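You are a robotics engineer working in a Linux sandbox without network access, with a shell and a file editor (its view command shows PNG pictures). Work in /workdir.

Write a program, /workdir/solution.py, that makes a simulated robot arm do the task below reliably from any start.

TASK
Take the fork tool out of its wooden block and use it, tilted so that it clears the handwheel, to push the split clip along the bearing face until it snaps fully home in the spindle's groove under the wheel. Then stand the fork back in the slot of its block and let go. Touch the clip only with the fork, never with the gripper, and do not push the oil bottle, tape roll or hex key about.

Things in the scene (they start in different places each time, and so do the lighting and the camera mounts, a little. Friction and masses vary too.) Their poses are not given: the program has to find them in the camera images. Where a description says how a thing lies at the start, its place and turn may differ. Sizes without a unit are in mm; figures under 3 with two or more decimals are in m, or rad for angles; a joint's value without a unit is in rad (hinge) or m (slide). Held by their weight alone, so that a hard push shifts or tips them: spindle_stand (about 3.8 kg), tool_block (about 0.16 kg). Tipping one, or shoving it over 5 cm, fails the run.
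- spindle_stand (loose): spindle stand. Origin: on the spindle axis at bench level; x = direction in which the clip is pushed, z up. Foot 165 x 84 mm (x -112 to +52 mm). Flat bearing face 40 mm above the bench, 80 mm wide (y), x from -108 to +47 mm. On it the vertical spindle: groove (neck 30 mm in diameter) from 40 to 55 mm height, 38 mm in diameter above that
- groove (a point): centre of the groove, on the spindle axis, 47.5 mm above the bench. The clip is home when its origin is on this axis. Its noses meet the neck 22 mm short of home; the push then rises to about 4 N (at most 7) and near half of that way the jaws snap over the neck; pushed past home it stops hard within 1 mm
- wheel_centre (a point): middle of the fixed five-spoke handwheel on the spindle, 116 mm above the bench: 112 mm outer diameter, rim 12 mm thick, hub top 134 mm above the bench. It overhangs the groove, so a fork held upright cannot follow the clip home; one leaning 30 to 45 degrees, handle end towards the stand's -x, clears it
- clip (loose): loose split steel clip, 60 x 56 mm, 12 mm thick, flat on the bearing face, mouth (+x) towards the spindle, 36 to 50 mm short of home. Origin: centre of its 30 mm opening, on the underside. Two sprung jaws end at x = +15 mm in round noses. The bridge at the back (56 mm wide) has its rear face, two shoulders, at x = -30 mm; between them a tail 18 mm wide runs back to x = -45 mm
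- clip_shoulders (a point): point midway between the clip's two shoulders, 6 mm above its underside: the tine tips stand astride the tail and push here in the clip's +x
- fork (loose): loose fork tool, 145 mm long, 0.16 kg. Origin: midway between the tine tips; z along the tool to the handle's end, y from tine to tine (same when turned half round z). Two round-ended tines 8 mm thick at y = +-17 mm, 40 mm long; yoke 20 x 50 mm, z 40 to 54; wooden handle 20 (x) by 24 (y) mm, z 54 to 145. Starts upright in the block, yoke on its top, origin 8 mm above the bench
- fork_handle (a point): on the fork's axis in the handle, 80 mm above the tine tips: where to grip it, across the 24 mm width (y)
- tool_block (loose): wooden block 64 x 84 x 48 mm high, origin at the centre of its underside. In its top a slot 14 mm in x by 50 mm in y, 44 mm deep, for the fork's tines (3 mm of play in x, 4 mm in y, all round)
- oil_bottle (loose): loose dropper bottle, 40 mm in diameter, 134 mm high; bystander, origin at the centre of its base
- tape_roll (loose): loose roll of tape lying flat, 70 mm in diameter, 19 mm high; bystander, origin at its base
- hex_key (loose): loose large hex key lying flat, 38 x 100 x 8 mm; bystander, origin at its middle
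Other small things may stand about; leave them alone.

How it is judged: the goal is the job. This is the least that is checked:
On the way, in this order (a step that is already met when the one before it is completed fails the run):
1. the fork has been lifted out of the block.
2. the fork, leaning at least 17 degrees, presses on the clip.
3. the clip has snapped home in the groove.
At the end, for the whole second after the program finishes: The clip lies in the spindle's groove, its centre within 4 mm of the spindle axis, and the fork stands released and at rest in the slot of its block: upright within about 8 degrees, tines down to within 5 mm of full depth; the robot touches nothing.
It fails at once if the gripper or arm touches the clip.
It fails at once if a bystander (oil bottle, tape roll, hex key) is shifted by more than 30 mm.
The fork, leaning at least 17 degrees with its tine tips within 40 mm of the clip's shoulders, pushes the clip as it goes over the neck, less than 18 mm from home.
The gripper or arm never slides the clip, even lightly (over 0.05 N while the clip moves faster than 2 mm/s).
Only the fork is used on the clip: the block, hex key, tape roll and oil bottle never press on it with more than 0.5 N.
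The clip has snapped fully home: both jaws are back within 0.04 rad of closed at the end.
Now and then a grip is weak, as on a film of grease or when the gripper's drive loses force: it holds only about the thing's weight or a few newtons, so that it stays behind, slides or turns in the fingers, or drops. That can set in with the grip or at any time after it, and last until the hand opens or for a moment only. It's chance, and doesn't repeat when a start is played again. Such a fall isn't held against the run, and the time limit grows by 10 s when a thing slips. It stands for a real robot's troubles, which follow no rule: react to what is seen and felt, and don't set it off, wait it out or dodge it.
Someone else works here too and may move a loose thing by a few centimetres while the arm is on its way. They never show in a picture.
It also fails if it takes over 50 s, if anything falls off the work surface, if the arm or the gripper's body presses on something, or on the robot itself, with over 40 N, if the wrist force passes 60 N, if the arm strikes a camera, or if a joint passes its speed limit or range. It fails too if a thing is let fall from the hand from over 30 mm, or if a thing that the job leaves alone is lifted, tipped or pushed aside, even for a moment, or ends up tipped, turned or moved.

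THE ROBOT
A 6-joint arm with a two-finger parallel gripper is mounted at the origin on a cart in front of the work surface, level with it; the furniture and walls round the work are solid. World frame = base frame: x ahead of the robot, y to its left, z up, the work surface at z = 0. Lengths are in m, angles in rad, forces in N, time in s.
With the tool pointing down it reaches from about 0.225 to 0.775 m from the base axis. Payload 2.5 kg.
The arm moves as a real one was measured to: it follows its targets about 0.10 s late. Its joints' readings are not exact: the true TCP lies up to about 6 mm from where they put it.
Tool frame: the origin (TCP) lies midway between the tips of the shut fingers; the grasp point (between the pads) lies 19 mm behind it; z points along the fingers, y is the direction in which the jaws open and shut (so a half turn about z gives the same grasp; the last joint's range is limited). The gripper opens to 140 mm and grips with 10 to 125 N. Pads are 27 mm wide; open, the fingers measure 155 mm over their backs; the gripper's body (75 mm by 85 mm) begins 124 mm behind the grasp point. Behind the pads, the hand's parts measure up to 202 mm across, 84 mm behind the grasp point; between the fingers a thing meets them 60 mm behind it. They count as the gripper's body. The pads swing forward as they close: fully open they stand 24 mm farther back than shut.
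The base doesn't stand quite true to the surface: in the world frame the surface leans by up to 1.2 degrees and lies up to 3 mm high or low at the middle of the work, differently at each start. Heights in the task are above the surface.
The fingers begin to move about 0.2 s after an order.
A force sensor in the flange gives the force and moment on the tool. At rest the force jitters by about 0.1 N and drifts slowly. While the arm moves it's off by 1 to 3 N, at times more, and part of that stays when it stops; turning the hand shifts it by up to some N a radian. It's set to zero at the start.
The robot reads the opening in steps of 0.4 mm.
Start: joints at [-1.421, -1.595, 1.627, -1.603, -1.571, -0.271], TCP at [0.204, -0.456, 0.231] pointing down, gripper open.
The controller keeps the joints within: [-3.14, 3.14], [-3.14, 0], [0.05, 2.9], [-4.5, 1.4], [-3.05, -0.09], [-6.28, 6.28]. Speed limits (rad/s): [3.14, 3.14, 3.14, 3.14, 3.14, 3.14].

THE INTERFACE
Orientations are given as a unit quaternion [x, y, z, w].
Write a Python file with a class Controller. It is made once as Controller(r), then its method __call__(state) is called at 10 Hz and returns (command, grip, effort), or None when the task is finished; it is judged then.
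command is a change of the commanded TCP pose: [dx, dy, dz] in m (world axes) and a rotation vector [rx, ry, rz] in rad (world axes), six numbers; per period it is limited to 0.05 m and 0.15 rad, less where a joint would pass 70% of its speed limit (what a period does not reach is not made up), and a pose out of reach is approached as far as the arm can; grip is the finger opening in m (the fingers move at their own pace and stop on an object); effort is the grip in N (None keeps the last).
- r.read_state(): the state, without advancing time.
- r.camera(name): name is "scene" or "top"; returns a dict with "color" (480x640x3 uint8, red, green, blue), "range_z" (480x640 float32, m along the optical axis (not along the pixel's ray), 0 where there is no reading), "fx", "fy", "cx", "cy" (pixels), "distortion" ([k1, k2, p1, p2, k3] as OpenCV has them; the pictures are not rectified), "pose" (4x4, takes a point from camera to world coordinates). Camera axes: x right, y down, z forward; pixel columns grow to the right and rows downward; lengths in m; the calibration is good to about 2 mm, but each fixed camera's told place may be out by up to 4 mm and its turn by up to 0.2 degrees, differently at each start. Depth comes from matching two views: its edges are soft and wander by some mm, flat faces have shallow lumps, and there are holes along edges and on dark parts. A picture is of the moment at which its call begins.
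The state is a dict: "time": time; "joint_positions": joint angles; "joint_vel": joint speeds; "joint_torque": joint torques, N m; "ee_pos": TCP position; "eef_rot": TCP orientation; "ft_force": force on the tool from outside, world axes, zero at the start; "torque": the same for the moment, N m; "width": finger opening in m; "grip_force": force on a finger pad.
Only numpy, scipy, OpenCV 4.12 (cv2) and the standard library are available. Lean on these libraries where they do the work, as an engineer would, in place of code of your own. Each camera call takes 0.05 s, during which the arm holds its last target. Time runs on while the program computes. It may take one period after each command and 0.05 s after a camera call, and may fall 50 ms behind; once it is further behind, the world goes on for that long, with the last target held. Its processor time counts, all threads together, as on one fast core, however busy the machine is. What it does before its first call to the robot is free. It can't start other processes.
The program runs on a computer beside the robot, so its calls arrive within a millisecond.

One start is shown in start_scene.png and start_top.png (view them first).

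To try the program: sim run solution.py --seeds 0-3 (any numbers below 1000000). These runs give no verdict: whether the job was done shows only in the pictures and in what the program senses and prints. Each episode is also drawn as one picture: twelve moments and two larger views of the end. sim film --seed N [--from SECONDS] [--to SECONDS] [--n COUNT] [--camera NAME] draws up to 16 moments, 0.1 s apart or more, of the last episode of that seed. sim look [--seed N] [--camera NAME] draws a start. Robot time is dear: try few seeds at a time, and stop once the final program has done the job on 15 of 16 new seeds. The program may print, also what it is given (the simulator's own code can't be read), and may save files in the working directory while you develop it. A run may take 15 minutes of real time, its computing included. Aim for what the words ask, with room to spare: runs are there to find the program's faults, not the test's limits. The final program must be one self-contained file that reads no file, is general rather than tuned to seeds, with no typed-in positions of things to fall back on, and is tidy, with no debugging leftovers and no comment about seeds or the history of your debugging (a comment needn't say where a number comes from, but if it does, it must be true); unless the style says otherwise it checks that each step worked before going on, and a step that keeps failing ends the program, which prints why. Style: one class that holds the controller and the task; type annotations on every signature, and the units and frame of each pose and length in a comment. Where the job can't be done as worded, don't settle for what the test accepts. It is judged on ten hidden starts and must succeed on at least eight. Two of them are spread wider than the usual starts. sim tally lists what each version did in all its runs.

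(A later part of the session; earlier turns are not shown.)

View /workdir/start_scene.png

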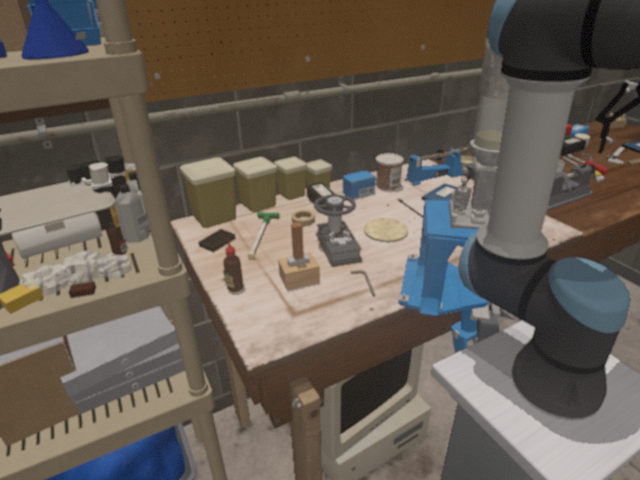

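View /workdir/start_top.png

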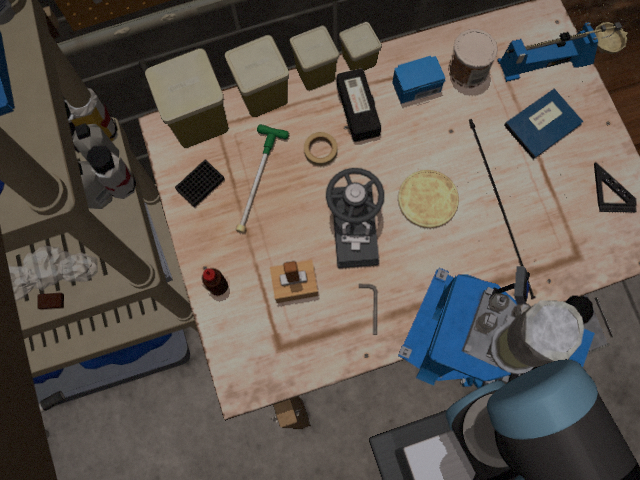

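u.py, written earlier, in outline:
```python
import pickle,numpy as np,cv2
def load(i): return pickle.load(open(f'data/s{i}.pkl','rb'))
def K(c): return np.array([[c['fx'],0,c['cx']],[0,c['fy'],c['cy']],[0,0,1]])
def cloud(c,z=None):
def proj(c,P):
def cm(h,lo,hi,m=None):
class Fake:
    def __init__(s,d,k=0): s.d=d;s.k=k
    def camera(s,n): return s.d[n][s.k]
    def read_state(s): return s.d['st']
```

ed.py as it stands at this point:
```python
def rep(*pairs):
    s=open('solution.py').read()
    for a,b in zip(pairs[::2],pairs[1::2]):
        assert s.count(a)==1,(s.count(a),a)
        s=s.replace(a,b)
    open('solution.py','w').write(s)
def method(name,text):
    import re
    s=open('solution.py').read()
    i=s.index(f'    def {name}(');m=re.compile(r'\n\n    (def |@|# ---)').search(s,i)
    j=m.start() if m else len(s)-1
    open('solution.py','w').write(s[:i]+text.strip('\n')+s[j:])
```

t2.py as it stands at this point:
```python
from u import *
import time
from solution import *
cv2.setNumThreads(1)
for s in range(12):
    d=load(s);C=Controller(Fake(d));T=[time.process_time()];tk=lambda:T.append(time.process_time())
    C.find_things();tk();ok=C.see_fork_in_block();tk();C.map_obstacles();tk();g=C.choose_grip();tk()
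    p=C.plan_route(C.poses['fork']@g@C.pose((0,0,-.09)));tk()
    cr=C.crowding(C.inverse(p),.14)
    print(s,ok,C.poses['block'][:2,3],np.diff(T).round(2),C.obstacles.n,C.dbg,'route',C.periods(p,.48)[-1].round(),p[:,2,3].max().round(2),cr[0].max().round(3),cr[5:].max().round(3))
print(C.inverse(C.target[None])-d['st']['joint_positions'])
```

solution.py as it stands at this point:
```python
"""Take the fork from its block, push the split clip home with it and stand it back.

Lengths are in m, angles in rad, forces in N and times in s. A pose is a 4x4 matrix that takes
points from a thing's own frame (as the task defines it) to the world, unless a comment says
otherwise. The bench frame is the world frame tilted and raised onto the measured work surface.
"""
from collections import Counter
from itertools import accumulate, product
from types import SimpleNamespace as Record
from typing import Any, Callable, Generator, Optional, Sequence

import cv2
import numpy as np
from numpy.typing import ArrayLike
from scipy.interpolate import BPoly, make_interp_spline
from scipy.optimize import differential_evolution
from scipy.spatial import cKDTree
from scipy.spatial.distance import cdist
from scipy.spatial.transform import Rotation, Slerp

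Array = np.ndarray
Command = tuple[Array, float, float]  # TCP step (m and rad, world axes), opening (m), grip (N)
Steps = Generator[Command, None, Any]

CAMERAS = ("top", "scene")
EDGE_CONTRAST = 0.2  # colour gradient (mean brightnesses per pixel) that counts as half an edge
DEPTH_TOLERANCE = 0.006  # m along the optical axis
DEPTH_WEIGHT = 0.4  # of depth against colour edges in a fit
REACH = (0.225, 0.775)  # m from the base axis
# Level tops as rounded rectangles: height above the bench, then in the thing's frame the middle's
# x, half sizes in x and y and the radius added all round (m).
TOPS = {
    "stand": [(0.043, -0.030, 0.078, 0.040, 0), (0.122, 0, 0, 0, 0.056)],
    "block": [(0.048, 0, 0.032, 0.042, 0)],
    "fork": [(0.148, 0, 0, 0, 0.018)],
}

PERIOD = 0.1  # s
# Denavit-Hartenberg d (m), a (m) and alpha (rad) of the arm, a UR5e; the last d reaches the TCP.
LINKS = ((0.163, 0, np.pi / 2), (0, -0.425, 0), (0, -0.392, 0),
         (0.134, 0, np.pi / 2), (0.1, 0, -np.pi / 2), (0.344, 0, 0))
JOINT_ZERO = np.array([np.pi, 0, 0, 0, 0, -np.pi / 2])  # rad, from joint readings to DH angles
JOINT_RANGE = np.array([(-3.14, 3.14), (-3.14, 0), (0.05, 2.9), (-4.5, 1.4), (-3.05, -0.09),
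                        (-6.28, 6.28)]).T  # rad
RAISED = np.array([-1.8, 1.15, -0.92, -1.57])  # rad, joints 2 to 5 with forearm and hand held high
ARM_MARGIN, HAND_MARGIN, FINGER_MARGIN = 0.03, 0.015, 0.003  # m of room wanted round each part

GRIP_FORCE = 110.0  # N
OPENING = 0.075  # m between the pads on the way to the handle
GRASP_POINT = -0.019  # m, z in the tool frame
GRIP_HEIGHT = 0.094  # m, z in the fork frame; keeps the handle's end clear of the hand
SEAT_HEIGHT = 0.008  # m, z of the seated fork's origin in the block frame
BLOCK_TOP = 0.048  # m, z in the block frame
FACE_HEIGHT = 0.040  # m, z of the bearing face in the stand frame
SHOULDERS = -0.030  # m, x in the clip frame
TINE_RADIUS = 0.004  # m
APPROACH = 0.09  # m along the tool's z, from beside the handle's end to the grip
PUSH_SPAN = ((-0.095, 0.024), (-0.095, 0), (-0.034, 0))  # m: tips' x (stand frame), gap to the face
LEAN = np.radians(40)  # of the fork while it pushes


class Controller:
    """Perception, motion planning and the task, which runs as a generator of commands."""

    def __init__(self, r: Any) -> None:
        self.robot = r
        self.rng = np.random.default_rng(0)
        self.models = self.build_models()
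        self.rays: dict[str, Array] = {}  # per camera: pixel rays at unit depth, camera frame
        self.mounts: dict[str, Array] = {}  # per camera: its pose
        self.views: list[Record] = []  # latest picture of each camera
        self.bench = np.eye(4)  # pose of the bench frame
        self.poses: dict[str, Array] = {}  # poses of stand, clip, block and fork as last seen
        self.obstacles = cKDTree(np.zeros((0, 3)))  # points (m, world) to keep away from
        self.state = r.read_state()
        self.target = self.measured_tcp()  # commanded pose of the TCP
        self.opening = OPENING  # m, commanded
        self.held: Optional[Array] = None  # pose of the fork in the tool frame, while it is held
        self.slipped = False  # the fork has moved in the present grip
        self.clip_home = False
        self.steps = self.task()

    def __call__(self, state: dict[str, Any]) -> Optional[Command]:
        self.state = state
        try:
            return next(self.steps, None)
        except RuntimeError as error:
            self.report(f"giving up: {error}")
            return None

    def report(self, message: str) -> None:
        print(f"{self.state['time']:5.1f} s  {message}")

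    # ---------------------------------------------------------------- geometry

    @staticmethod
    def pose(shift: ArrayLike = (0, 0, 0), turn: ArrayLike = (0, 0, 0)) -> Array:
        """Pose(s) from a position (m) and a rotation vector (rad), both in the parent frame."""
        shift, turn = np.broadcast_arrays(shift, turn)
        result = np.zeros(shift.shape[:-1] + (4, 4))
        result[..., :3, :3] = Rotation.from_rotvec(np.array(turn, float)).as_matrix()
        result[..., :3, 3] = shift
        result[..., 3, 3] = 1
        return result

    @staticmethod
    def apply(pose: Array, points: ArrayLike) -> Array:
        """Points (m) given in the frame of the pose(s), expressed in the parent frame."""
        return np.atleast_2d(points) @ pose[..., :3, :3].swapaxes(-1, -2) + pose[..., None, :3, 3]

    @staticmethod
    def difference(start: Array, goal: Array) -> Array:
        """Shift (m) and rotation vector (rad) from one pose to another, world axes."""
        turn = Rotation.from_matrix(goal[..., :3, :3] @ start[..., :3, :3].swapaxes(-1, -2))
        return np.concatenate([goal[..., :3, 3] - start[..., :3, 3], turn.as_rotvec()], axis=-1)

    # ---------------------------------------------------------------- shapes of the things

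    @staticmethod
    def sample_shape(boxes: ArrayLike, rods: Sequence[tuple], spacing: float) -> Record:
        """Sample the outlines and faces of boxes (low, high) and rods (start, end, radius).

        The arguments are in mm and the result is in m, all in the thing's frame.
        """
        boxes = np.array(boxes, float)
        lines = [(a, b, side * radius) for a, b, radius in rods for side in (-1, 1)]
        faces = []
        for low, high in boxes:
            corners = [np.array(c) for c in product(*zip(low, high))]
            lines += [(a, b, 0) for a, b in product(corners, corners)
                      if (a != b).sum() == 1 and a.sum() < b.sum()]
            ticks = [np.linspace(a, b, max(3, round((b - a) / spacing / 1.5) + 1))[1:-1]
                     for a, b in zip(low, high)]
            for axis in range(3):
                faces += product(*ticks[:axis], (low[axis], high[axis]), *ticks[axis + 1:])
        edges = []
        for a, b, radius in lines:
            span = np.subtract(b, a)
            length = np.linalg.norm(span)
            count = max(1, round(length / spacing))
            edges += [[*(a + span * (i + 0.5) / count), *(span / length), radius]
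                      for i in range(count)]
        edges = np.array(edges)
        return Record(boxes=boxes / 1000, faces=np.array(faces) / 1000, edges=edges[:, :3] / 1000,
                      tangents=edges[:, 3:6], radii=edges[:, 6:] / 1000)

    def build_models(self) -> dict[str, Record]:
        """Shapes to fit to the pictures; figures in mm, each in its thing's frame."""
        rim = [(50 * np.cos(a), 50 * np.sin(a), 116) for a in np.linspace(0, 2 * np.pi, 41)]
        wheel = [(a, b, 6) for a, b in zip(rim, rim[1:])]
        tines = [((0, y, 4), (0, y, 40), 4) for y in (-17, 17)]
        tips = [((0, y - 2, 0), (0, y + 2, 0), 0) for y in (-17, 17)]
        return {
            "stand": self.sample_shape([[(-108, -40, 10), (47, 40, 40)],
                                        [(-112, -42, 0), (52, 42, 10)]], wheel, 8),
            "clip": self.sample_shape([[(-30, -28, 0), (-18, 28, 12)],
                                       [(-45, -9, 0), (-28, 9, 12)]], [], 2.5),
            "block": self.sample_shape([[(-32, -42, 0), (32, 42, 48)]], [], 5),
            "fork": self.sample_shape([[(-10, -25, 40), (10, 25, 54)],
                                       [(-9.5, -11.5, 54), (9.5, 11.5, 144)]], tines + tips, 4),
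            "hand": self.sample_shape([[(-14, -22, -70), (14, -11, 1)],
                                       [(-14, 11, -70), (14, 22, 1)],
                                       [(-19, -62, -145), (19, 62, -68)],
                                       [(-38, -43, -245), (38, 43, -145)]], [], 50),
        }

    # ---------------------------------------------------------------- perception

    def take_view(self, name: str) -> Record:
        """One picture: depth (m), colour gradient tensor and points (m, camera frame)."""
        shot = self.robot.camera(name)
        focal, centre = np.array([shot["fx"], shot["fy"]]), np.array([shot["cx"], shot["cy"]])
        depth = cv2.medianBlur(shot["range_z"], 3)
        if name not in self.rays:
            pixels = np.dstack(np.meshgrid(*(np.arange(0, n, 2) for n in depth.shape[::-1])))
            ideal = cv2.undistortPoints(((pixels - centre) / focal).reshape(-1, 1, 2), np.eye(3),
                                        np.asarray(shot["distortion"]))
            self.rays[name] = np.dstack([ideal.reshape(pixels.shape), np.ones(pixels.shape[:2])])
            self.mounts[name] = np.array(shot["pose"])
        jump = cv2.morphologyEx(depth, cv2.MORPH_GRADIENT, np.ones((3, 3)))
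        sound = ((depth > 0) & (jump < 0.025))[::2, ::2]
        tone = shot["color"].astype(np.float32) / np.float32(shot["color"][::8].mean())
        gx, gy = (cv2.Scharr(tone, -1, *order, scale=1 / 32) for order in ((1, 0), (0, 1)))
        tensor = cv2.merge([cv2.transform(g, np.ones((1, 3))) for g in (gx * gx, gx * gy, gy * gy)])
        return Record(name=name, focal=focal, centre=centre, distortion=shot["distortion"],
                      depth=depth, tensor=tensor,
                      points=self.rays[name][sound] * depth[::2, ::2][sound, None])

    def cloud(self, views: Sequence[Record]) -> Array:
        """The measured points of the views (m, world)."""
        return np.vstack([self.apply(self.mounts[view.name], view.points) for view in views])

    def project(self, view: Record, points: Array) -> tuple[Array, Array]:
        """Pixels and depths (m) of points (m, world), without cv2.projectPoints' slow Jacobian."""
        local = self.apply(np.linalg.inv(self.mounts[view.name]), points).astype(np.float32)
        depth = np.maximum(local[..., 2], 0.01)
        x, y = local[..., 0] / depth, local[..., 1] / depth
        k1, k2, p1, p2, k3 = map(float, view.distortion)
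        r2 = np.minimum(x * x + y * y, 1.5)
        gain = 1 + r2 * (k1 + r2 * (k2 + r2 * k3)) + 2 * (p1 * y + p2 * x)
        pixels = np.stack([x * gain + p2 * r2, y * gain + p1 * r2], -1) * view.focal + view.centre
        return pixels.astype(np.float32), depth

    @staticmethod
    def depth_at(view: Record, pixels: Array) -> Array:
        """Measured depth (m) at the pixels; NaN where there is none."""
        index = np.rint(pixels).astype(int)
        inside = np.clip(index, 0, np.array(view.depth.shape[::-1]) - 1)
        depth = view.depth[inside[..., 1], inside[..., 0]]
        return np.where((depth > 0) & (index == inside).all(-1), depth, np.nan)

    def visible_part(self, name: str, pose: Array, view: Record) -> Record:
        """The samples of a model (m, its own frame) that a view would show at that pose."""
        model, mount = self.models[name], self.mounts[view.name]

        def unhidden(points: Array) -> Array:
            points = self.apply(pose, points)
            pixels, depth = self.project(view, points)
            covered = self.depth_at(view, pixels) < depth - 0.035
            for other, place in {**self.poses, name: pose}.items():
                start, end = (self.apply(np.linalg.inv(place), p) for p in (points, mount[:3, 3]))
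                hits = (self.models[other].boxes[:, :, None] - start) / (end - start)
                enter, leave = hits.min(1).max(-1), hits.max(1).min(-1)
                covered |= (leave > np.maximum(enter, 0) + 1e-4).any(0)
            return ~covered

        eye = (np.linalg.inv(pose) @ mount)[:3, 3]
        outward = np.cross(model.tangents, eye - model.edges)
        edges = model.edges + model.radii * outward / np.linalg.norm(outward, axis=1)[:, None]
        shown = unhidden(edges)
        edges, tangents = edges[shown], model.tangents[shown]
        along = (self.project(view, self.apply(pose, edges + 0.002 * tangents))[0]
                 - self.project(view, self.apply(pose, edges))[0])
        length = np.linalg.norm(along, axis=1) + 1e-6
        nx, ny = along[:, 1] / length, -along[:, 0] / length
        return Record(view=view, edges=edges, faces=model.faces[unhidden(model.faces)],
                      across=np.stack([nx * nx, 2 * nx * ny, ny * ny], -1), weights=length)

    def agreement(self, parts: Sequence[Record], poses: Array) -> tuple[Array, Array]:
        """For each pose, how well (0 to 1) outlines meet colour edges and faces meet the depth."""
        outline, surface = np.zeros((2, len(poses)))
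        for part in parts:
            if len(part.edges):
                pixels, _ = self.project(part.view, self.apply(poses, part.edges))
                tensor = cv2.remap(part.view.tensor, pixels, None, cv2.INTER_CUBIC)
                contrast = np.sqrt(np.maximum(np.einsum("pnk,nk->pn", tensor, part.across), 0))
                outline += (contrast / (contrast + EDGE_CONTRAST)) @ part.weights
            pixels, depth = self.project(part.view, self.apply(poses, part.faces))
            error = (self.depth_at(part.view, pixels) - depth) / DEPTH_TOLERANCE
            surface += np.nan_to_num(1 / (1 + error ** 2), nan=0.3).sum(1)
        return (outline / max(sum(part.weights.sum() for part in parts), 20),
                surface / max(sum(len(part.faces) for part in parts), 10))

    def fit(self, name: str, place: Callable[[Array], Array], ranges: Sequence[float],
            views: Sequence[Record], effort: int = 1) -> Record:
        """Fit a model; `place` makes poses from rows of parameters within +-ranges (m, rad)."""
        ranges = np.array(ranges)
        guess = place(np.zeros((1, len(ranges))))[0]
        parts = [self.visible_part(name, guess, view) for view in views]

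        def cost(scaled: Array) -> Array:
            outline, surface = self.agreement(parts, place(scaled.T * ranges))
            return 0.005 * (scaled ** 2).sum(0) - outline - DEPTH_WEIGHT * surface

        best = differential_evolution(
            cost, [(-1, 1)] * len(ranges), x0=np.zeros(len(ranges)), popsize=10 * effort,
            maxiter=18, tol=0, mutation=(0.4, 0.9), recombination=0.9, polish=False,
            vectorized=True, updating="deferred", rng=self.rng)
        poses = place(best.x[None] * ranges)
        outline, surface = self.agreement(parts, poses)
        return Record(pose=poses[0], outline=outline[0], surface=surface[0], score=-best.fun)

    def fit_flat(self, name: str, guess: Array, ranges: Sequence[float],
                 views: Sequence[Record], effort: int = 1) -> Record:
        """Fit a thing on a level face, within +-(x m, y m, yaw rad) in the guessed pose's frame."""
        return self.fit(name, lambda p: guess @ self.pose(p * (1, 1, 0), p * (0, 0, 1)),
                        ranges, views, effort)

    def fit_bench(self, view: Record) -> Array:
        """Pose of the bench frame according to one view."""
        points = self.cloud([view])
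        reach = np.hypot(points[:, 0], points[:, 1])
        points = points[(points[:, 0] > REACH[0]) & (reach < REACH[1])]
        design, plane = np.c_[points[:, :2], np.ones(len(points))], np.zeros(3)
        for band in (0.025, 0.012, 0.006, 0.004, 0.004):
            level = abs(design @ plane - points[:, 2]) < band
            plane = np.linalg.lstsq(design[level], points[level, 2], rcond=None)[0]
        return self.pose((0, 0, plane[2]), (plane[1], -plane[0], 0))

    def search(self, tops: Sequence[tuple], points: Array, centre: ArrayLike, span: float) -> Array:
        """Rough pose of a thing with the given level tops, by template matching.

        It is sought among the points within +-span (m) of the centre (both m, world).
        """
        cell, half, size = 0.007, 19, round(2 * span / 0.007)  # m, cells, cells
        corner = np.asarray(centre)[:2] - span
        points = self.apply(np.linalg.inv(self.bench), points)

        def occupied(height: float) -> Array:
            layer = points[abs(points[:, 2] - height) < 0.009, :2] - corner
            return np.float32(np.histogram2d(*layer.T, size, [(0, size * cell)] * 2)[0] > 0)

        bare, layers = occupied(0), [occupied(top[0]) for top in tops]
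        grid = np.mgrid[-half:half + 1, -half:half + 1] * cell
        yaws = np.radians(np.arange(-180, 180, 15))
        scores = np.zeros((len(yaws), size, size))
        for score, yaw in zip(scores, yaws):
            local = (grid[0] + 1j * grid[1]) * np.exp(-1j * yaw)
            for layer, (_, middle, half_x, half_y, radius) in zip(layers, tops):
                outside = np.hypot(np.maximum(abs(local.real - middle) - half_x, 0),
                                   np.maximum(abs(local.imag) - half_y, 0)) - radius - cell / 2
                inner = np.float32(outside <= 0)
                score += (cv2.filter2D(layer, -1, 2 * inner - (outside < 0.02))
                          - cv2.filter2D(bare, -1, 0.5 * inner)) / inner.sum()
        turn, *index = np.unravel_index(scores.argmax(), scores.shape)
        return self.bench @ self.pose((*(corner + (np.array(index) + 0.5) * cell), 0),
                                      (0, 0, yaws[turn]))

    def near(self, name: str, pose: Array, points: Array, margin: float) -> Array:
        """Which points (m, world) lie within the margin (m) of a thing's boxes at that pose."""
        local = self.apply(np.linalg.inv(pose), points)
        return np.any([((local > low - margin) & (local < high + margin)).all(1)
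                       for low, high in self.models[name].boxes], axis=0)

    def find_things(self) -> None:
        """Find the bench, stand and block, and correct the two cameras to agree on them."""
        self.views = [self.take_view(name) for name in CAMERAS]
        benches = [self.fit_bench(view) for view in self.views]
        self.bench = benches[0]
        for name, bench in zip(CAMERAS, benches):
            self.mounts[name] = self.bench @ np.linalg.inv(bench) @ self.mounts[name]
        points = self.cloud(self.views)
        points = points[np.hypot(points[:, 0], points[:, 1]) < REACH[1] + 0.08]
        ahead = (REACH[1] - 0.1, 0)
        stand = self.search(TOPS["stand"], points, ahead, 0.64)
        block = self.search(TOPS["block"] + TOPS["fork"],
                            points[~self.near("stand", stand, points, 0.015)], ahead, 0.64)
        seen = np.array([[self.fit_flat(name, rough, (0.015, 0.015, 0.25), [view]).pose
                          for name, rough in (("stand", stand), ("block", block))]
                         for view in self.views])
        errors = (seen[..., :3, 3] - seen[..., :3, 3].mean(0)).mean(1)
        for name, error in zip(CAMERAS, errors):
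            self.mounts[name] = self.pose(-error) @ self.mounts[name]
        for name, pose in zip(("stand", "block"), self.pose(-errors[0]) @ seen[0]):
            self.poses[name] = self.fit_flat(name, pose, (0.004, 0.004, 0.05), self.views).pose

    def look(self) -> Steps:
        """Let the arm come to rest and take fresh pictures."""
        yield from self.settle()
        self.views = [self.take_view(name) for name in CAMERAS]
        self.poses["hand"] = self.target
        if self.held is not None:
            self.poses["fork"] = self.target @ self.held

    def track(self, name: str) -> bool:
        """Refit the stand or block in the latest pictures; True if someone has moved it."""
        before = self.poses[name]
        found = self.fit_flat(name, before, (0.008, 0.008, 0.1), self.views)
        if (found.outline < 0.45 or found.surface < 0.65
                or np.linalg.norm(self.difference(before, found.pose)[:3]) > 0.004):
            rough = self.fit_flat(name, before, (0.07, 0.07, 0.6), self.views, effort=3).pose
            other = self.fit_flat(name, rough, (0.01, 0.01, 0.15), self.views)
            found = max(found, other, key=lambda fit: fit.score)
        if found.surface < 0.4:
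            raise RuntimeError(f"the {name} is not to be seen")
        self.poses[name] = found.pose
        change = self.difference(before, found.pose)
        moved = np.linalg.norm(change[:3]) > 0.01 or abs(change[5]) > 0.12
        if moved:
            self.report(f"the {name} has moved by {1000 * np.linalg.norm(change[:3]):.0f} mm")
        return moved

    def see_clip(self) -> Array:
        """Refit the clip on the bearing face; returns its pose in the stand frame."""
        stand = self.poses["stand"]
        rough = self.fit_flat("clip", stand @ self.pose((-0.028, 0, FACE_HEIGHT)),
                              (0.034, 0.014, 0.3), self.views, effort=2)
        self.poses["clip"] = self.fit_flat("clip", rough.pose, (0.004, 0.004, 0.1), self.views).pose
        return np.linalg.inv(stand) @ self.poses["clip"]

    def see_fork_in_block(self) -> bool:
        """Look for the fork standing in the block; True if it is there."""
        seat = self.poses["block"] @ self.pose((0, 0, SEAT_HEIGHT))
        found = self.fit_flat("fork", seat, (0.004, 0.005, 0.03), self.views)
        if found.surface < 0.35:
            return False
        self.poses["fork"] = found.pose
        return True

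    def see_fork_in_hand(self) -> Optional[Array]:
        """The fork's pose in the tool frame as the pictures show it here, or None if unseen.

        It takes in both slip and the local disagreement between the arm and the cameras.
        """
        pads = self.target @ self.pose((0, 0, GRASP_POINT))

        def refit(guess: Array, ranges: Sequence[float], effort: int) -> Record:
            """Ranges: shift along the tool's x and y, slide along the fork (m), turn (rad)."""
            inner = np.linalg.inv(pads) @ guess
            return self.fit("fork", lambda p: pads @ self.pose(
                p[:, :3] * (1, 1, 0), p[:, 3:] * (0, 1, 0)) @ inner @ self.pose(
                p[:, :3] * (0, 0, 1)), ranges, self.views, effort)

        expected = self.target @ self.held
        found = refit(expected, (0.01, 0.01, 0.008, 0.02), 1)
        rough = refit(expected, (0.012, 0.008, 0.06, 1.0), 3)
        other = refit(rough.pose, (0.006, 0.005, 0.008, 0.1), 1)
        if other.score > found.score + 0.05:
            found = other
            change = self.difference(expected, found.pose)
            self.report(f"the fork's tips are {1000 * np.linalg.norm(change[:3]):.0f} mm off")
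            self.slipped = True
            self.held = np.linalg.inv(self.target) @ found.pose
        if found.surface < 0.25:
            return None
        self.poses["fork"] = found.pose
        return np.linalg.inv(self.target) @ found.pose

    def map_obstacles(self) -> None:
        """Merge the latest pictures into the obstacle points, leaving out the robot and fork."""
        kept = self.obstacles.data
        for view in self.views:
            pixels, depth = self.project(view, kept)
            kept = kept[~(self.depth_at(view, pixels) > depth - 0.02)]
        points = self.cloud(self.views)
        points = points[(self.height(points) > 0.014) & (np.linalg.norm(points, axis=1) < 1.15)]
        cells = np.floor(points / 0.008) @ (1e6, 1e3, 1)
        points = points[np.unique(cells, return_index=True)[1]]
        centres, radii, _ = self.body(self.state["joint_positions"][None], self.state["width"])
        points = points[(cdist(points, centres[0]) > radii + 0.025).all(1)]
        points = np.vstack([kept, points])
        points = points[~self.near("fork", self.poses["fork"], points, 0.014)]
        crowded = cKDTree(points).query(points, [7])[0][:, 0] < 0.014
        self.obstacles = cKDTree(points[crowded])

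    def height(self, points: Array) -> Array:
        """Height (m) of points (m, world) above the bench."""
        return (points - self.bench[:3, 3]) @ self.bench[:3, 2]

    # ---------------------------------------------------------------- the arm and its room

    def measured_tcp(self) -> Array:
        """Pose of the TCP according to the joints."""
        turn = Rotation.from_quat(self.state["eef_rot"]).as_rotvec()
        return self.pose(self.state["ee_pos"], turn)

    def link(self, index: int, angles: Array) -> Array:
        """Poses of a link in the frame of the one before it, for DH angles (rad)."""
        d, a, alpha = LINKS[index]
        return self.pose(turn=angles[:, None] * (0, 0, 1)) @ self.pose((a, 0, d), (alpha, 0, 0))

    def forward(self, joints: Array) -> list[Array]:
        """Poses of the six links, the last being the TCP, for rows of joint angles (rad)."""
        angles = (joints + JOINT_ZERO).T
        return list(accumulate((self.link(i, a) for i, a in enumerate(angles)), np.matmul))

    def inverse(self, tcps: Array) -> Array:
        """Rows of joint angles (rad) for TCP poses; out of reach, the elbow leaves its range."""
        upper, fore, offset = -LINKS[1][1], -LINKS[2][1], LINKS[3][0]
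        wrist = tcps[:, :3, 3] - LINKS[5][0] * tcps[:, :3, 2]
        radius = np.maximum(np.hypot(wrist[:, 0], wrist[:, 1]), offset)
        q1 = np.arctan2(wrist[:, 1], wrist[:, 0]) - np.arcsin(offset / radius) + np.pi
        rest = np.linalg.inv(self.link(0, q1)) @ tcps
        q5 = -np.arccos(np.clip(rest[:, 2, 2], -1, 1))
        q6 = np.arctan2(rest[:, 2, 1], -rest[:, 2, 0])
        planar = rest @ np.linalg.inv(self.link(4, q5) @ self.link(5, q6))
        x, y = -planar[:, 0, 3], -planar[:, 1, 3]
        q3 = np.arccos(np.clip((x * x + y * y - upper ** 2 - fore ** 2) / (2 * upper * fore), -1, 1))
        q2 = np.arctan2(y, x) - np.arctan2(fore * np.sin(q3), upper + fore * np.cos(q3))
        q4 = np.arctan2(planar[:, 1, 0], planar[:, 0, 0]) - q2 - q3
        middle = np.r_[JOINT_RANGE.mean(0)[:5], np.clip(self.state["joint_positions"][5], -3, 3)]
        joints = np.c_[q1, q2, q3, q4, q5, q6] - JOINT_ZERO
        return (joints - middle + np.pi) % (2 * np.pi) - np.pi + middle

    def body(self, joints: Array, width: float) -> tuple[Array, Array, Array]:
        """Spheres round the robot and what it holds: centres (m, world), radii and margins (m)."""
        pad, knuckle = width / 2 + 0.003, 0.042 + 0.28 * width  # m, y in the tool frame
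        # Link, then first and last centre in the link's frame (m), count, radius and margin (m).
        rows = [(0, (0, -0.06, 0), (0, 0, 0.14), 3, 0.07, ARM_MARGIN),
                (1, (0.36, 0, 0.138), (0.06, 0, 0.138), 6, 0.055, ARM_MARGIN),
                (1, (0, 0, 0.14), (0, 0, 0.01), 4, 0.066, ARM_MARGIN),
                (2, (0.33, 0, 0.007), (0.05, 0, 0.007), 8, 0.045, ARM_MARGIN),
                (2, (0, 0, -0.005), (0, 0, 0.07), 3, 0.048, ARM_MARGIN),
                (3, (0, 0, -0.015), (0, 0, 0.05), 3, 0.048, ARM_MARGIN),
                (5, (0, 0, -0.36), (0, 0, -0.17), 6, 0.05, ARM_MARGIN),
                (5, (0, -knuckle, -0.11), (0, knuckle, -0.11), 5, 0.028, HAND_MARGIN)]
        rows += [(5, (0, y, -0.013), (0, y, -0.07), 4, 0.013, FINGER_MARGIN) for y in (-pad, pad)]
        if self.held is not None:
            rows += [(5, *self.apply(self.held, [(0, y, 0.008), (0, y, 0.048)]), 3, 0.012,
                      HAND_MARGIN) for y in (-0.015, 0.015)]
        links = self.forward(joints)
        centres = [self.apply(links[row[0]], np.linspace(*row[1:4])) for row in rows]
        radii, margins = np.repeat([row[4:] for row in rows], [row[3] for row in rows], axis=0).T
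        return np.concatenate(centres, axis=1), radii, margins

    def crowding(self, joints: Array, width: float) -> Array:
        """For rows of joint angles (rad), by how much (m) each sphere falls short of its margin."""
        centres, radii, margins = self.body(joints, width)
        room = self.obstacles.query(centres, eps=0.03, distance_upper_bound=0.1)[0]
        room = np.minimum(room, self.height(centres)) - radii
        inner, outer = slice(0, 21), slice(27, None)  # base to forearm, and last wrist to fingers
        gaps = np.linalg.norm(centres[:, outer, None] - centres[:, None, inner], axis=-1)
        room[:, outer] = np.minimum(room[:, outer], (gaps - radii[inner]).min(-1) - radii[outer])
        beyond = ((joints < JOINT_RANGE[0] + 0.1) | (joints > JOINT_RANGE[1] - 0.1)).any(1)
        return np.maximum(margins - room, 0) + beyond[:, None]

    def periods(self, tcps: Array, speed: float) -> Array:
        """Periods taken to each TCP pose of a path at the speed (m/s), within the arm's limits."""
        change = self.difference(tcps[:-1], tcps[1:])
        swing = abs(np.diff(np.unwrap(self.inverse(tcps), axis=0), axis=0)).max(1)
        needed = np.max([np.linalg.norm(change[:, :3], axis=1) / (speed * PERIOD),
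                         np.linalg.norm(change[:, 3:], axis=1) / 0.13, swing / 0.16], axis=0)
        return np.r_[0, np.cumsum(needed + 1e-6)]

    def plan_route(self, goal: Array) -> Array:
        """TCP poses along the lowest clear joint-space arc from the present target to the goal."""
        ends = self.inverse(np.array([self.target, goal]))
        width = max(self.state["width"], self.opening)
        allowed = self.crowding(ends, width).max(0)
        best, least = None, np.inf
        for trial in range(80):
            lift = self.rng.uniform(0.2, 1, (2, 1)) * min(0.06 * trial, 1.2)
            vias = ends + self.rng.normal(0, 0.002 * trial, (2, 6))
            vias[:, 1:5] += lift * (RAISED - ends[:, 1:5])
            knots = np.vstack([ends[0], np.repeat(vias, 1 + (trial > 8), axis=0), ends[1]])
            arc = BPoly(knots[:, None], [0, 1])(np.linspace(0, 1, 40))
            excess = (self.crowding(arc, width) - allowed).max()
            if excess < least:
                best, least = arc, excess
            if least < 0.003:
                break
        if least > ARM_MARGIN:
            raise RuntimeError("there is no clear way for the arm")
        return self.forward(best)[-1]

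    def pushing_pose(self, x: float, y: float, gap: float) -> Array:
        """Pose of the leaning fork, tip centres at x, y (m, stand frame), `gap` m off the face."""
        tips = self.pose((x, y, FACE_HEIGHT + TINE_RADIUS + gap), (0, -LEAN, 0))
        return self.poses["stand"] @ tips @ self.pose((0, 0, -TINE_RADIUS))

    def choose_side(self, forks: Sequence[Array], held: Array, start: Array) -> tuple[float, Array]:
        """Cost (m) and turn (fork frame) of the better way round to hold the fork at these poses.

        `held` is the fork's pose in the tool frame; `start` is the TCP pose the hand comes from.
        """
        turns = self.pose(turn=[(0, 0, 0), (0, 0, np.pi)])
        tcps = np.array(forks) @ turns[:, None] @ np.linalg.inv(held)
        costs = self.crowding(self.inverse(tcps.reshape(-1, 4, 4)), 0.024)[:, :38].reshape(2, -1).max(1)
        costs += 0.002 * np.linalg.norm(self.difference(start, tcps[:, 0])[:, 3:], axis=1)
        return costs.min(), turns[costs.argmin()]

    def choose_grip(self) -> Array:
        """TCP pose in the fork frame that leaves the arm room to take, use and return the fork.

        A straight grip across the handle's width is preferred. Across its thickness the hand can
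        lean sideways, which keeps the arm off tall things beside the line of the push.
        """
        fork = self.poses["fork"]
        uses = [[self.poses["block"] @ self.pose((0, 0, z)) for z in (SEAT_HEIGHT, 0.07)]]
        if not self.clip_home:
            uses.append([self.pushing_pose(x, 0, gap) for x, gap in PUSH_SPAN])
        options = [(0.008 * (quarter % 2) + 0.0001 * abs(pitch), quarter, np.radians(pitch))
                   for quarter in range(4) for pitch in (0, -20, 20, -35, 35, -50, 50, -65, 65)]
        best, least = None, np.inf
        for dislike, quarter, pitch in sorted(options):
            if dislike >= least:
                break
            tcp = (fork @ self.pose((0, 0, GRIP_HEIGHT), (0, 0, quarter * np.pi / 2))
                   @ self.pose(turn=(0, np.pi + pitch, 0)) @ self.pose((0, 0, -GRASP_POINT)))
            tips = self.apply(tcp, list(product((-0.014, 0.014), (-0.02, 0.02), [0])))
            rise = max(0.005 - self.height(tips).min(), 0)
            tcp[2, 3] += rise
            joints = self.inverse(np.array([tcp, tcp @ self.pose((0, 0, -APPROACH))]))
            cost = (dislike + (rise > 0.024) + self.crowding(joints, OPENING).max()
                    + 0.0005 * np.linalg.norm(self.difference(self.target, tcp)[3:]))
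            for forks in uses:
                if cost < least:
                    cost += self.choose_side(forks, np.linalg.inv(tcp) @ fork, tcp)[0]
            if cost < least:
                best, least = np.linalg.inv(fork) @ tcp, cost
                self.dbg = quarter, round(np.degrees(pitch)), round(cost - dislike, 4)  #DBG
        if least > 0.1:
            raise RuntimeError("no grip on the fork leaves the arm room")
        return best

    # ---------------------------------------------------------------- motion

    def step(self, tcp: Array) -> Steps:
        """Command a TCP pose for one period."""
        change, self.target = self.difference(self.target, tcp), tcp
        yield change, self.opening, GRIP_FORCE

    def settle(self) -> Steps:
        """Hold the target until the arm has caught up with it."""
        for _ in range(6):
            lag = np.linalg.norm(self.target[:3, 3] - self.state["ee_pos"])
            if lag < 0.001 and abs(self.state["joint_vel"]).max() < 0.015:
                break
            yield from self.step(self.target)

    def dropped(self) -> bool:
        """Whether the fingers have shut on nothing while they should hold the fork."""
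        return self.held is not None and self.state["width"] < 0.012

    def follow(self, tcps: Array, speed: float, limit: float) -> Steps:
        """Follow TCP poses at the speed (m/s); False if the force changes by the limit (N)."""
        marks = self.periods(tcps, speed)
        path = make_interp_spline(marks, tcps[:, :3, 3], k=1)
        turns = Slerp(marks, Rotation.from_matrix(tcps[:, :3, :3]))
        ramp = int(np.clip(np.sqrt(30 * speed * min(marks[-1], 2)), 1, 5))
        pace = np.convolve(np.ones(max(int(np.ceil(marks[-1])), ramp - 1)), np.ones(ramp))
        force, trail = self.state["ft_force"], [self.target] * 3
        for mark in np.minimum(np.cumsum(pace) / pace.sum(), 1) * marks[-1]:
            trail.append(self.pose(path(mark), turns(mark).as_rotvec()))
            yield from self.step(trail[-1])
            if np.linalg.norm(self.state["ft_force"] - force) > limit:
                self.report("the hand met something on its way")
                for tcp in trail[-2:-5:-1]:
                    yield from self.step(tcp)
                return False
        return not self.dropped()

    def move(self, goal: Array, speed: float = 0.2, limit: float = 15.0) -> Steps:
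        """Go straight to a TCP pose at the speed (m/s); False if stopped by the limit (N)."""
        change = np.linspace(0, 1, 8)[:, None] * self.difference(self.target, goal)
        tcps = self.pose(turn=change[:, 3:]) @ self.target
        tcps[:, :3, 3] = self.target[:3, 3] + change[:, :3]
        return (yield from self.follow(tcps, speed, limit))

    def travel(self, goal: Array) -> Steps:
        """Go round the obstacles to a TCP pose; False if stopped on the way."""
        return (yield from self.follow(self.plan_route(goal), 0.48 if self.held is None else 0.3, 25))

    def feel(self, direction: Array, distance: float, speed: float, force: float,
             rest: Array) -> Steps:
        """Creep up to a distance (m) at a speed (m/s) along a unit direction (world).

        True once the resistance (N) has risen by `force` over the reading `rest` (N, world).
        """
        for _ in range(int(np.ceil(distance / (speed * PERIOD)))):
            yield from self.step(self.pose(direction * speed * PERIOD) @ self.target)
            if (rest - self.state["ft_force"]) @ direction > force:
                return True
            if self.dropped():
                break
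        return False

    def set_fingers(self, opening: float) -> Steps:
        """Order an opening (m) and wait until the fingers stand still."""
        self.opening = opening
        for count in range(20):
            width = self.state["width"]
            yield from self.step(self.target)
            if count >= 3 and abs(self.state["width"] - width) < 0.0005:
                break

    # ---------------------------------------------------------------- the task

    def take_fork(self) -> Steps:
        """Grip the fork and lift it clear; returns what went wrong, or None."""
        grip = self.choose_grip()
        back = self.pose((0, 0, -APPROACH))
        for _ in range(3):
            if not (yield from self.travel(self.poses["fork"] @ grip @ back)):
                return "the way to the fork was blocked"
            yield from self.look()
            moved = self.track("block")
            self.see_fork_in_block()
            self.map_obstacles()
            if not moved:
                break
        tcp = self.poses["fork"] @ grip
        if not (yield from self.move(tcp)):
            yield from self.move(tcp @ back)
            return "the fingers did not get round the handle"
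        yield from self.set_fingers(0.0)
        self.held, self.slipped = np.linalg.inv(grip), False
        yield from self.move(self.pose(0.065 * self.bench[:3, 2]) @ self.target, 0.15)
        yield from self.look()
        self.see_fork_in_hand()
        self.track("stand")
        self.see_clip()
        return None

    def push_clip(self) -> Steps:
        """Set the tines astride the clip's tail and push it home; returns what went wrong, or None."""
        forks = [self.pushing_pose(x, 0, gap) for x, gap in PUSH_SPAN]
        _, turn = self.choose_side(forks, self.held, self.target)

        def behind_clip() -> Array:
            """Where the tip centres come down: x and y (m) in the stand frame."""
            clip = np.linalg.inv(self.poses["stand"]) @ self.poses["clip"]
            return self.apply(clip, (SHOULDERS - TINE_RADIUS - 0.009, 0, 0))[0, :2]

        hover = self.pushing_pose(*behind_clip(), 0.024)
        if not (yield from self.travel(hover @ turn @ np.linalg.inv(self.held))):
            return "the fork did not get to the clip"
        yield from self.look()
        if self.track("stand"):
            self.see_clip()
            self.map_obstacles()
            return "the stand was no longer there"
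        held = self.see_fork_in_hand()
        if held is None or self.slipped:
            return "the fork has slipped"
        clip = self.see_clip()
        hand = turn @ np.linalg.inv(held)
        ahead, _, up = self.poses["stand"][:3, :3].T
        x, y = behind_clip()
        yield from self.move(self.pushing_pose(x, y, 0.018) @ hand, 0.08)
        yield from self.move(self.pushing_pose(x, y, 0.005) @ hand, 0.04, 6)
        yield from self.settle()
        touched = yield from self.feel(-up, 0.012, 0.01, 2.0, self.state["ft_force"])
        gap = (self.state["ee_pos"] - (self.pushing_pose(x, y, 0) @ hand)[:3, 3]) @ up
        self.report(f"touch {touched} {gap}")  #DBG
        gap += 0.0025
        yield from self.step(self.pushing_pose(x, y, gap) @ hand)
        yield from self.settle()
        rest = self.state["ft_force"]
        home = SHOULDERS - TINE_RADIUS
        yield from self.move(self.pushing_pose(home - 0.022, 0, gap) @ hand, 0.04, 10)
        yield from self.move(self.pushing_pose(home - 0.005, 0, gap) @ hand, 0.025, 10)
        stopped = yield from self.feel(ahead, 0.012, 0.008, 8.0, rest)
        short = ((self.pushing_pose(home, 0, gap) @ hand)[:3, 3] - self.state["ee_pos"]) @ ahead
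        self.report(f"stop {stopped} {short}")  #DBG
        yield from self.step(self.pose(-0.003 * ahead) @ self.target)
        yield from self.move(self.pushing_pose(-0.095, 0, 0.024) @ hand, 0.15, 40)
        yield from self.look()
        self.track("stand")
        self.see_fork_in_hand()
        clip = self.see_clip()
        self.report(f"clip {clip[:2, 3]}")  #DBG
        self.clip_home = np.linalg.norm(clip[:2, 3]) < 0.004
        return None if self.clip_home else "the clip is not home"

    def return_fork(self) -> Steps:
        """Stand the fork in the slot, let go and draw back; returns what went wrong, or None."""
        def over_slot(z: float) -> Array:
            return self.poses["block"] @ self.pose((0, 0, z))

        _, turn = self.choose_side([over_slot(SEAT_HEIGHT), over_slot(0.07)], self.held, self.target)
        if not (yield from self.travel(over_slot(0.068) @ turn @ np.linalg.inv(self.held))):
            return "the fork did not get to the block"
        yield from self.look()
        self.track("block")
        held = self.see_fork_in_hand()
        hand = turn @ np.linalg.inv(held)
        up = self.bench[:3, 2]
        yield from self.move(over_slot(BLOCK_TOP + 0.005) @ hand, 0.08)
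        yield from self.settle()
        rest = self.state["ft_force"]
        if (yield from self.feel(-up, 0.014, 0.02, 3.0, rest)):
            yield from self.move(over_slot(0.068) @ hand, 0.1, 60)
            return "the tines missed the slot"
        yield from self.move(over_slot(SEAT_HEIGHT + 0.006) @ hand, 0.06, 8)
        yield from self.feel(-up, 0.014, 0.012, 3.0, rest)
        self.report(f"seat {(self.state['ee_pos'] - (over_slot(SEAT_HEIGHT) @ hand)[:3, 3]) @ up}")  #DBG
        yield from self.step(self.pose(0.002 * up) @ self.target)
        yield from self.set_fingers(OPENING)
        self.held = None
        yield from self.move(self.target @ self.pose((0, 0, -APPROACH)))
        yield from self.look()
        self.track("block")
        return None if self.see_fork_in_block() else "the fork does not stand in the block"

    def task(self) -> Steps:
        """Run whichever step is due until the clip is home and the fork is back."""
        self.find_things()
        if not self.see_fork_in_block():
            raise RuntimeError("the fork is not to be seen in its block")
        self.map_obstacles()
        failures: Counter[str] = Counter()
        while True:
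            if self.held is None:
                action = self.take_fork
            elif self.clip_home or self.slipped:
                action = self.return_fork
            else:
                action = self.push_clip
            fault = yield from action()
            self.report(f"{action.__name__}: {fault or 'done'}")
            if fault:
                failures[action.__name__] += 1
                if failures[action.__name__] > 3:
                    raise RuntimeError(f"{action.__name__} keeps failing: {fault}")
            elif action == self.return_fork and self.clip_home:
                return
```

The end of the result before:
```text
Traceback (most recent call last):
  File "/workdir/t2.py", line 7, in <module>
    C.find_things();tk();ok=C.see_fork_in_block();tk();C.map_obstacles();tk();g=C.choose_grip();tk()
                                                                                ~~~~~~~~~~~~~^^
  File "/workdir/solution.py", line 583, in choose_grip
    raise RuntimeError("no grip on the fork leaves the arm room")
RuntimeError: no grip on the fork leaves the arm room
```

```bash
cd /workdir; export OMP_NUM_THREADS=1 OPENBLAS_NUM_THREADS=1; cat > t3.py <<'E'
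from u import *
from solution import *
for s in range(4):
    d=load(s);C=Controller(Fake(d));C.find_things();print(C.see_fork_in_block(),{k:v[:3,3] for k,v in C.poses.items()});C.map_obstacles()
    print(C.inverse(C.target[None])-d['st']['joint_positions'])
    print(C.crowding(C.inverse(C.target[None]),.14).round(3))
E
python3 t3.py
```

```text
True {'stand': array([0.55  , 0.213 , 0.0051]), 'block': array([0.4808, 0.4034, 0.0073]), 'fork': array([0.4803, 0.4036, 0.0153])}
[[ 0.     -0.     -0.0003  0.0003  0.      0.    ]]
[[0.005 0.004 0.004 0.005 0.    0.003 0.002 0.004 0.001 0.004 0.    0.    0.    0.    0.    0.    0.    0.    0.    0.    0.    0.    0.    0.    0.    0.    0.    0.    0.    0.    0.    0.
  0.    0.    0.    0.    0.    0.    0.    0.    0.    0.    0.    0.    0.    0.   ]]
True {'stand': array([0.4626, 0.254 , 0.0013]), 'block': array([0.4916, 0.3958, 0.0009]), 'fork': array([0.4925, 0.3973, 0.0089])}
[[ 0.     -0.     -0.0003  0.0003 -0.      0.    ]]
[[0.006 0.005 0.003 0.005 0.    0.    0.    0.    0.    0.001 0.    0.    0.    0.    0.    0.    0.    0.    0.    0.    0.    0.    0.    0.    0.    0.    0.    0.    0.    0.    0.    0.
  0.    0.    0.    0.    0.    0.    0.    0.    0.    0.    0.    0.    0.    0.   ]]
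True {'stand': array([ 0.5199,  0.2077, -0.0008]), 'block': array([0.4888, 0.3907, 0.0018]), 'fork': array([0.489 , 0.3901, 0.0097])}
[[ 0.     -0.     -0.0003  0.0003  0.      0.    ]]
[[0.005 0.004 0.005 0.004 0.    0.004 0.001 0.003 0.003 0.003 0.    0.    0.    0.    0.    0.    0.    0.    0.    0.    0.    0.    0.    0.    0.    0.    0.    0.    0.    0.    0.    0.
  0.    0.    0.    0.    0.    0.    0.    0.    0.    0.    0.    0.    0.    0.   ]]
True {'stand': array([ 0.6319,  0.1687, -0.0022]), 'block': array([ 0.5469,  0.2974, -0.0033]), 'fork': array([0.5462, 0.2978, 0.0047])}
[[-0.     -0.     -0.0003  0.0003  0.     -0.    ]]
[[0.005 0.005 0.001 0.    0.    0.005 0.002 0.005 0.005 0.003 0.    0.    0.    0.    0.    0.    0.    0.    0.    0.    0.    0.    0.    0.    0.    0.    0.    0.    0.    0.    0.    0.
  0.    0.    0.    0.    0.    0.    0.    0.    0.    0.    0.    0.    0.    0.   ]]
```

```bash
cd /workdir; export OMP_NUM_THREADS=1 OPENBLAS_NUM_THREADS=1; cat > t3.py <<'E'
from u import *
from solution import *
for s in range(2):
    d=load(s);C=Controller(Fake(d));C.find_things();C.see_fork_in_block();C.map_obstacles()
    t=C.poses['fork']@C.pose((0,0,.075),(0,np.pi,0))
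    q=C.inverse(t[None]);print(q,C.crowding(q,.075).round(3))
    P=C.obstacles.data;print(P[(P[:,2]>.2)&(P[:,1]>.2)&(P[:,1]<.48)&(P[:,0]<.8)][::5][:40])
E
python3 t3.py
```

```text
[[ 0.4761 -1.2331  1.5711 -1.9117 -1.5599 -2.2725]] [[0.005 0.052 0.017 0.005 0.    0.    0.    0.    0.    0.    0.    0.    0.    0.    0.    0.    0.    0.    0.    0.    0.    0.    0.    0.    0.    0.    0.    0.    0.    0.    0.    0.
  0.    0.    0.    0.    0.    0.    0.    0.    0.    0.    0.    0.    0.    0.   ]]
[]
[[ 0.4598 -1.1994  1.5366 -1.8926 -1.5625  0.4575]] [[0.006 0.051 0.019 0.005 0.    0.    0.    0.    0.    0.    0.    0.    0.    0.    0.    0.    0.    0.    0.    0.    0.    0.    0.    0.    0.    0.    0.    0.    0.    0.    0.    0.
  0.    0.    0.    0.    0.    0.    0.    0.    0.    0.    0.    0.    0.    0.   ]]
[]
```

```bash
cd /workdir; export OMP_NUM_THREADS=1 OPENBLAS_NUM_THREADS=1; python3 - <<'E'
from ed import *
rep('(0, (0, -0.06, 0), (0, 0, 0.14), 3, 0.07, ARM_MARGIN)','(0, (0, 0, 0), (0, 0, 0.15), 3, 0.07, ARM_MARGIN)',
'''        points = points[(self.height(points) > 0.014) & (np.linalg.norm(points, axis=1) < 1.15)]
''','''        reach = np.hypot(points[:, 0], points[:, 1])
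        points = points[(self.height(points) > 0.014) & (reach > REACH[0]) & (reach < 1.1)]
''')
E
python3 t2.py
```

```text
0 True [0.4808 0.4034] [0.57 0.03 0.04 0.01 0.04] 15670 (2, 0, np.float64(0.0018)) route 23.0 0.36 0.005 0.004
1 True [0.4916 0.3958] [0.57 0.03 0.04 0.01 0.04] 16518 (0, 0, np.float64(0.0021)) route 23.0 0.36 0.004 0.003
2 True [0.4888 0.3907] [0.56 0.03 0.04 0.01 0.03] 16012 (2, 0, np.float64(0.0018)) route 23.0 0.36 0.005 0.004
3 True [0.5469 0.2974] [0.55 0.03 0.04 0.08 0.04] 16055 (3, 20, np.float64(0.0109)) route 22.0 0.36 0.005 0.008
4 True [0.4677 0.3292] [0.55 0.03 0.05 0.02 0.04] 16590 (0, 20, np.float64(0.0021)) route 22.0 0.35 0.005 0.004
5 True [0.3954 0.3856] [0.56 0.03 0.04 0.07 0.04] 16515 (1, 20, np.float64(0.0018)) route 23.0 0.33 0.005 0.004
6 True [0.4297 0.3784] [0.51 0.03 0.04 0.08 0.03] 16388 (3, 35, np.float64(0.0019)) route 24.0 0.36 0.003 0.002
7 True [0.491  0.3108] [0.5  0.03 0.04 0.05 0.08] 16583 (2, 35, np.float64(0.0062)) route 25.0 0.41 0.005 0.003
8 True [0.3671 0.3731] [0.54 0.03 0.04 0.1  0.05] 16481 (1, 35, np.float64(0.002)) route 24.0 0.35 0.004 0.001
9 True [0.4634 0.3091] [0.49 0.03 0.04 0.07 0.04] 16497 (1, 20, np.float64(0.0021)) route 22.0 0.36 0.004 0.004
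10 True [0.3634 0.3162] [0.55 0.03 0.04 0.02 0.04] 16454 (2, 20, np.float64(0.002)) route 22.0 0.35 0.004 0.003
11 True [0.5489 0.3187] [0.53 0.03 0.05 0.07 0.08] 16812 (0, 20, np.float64(0.015)) route 22.0 0.34 0.005 0.005
[[-0.     -0.     -0.0003  0.0003  0.     -0.    ]]
```

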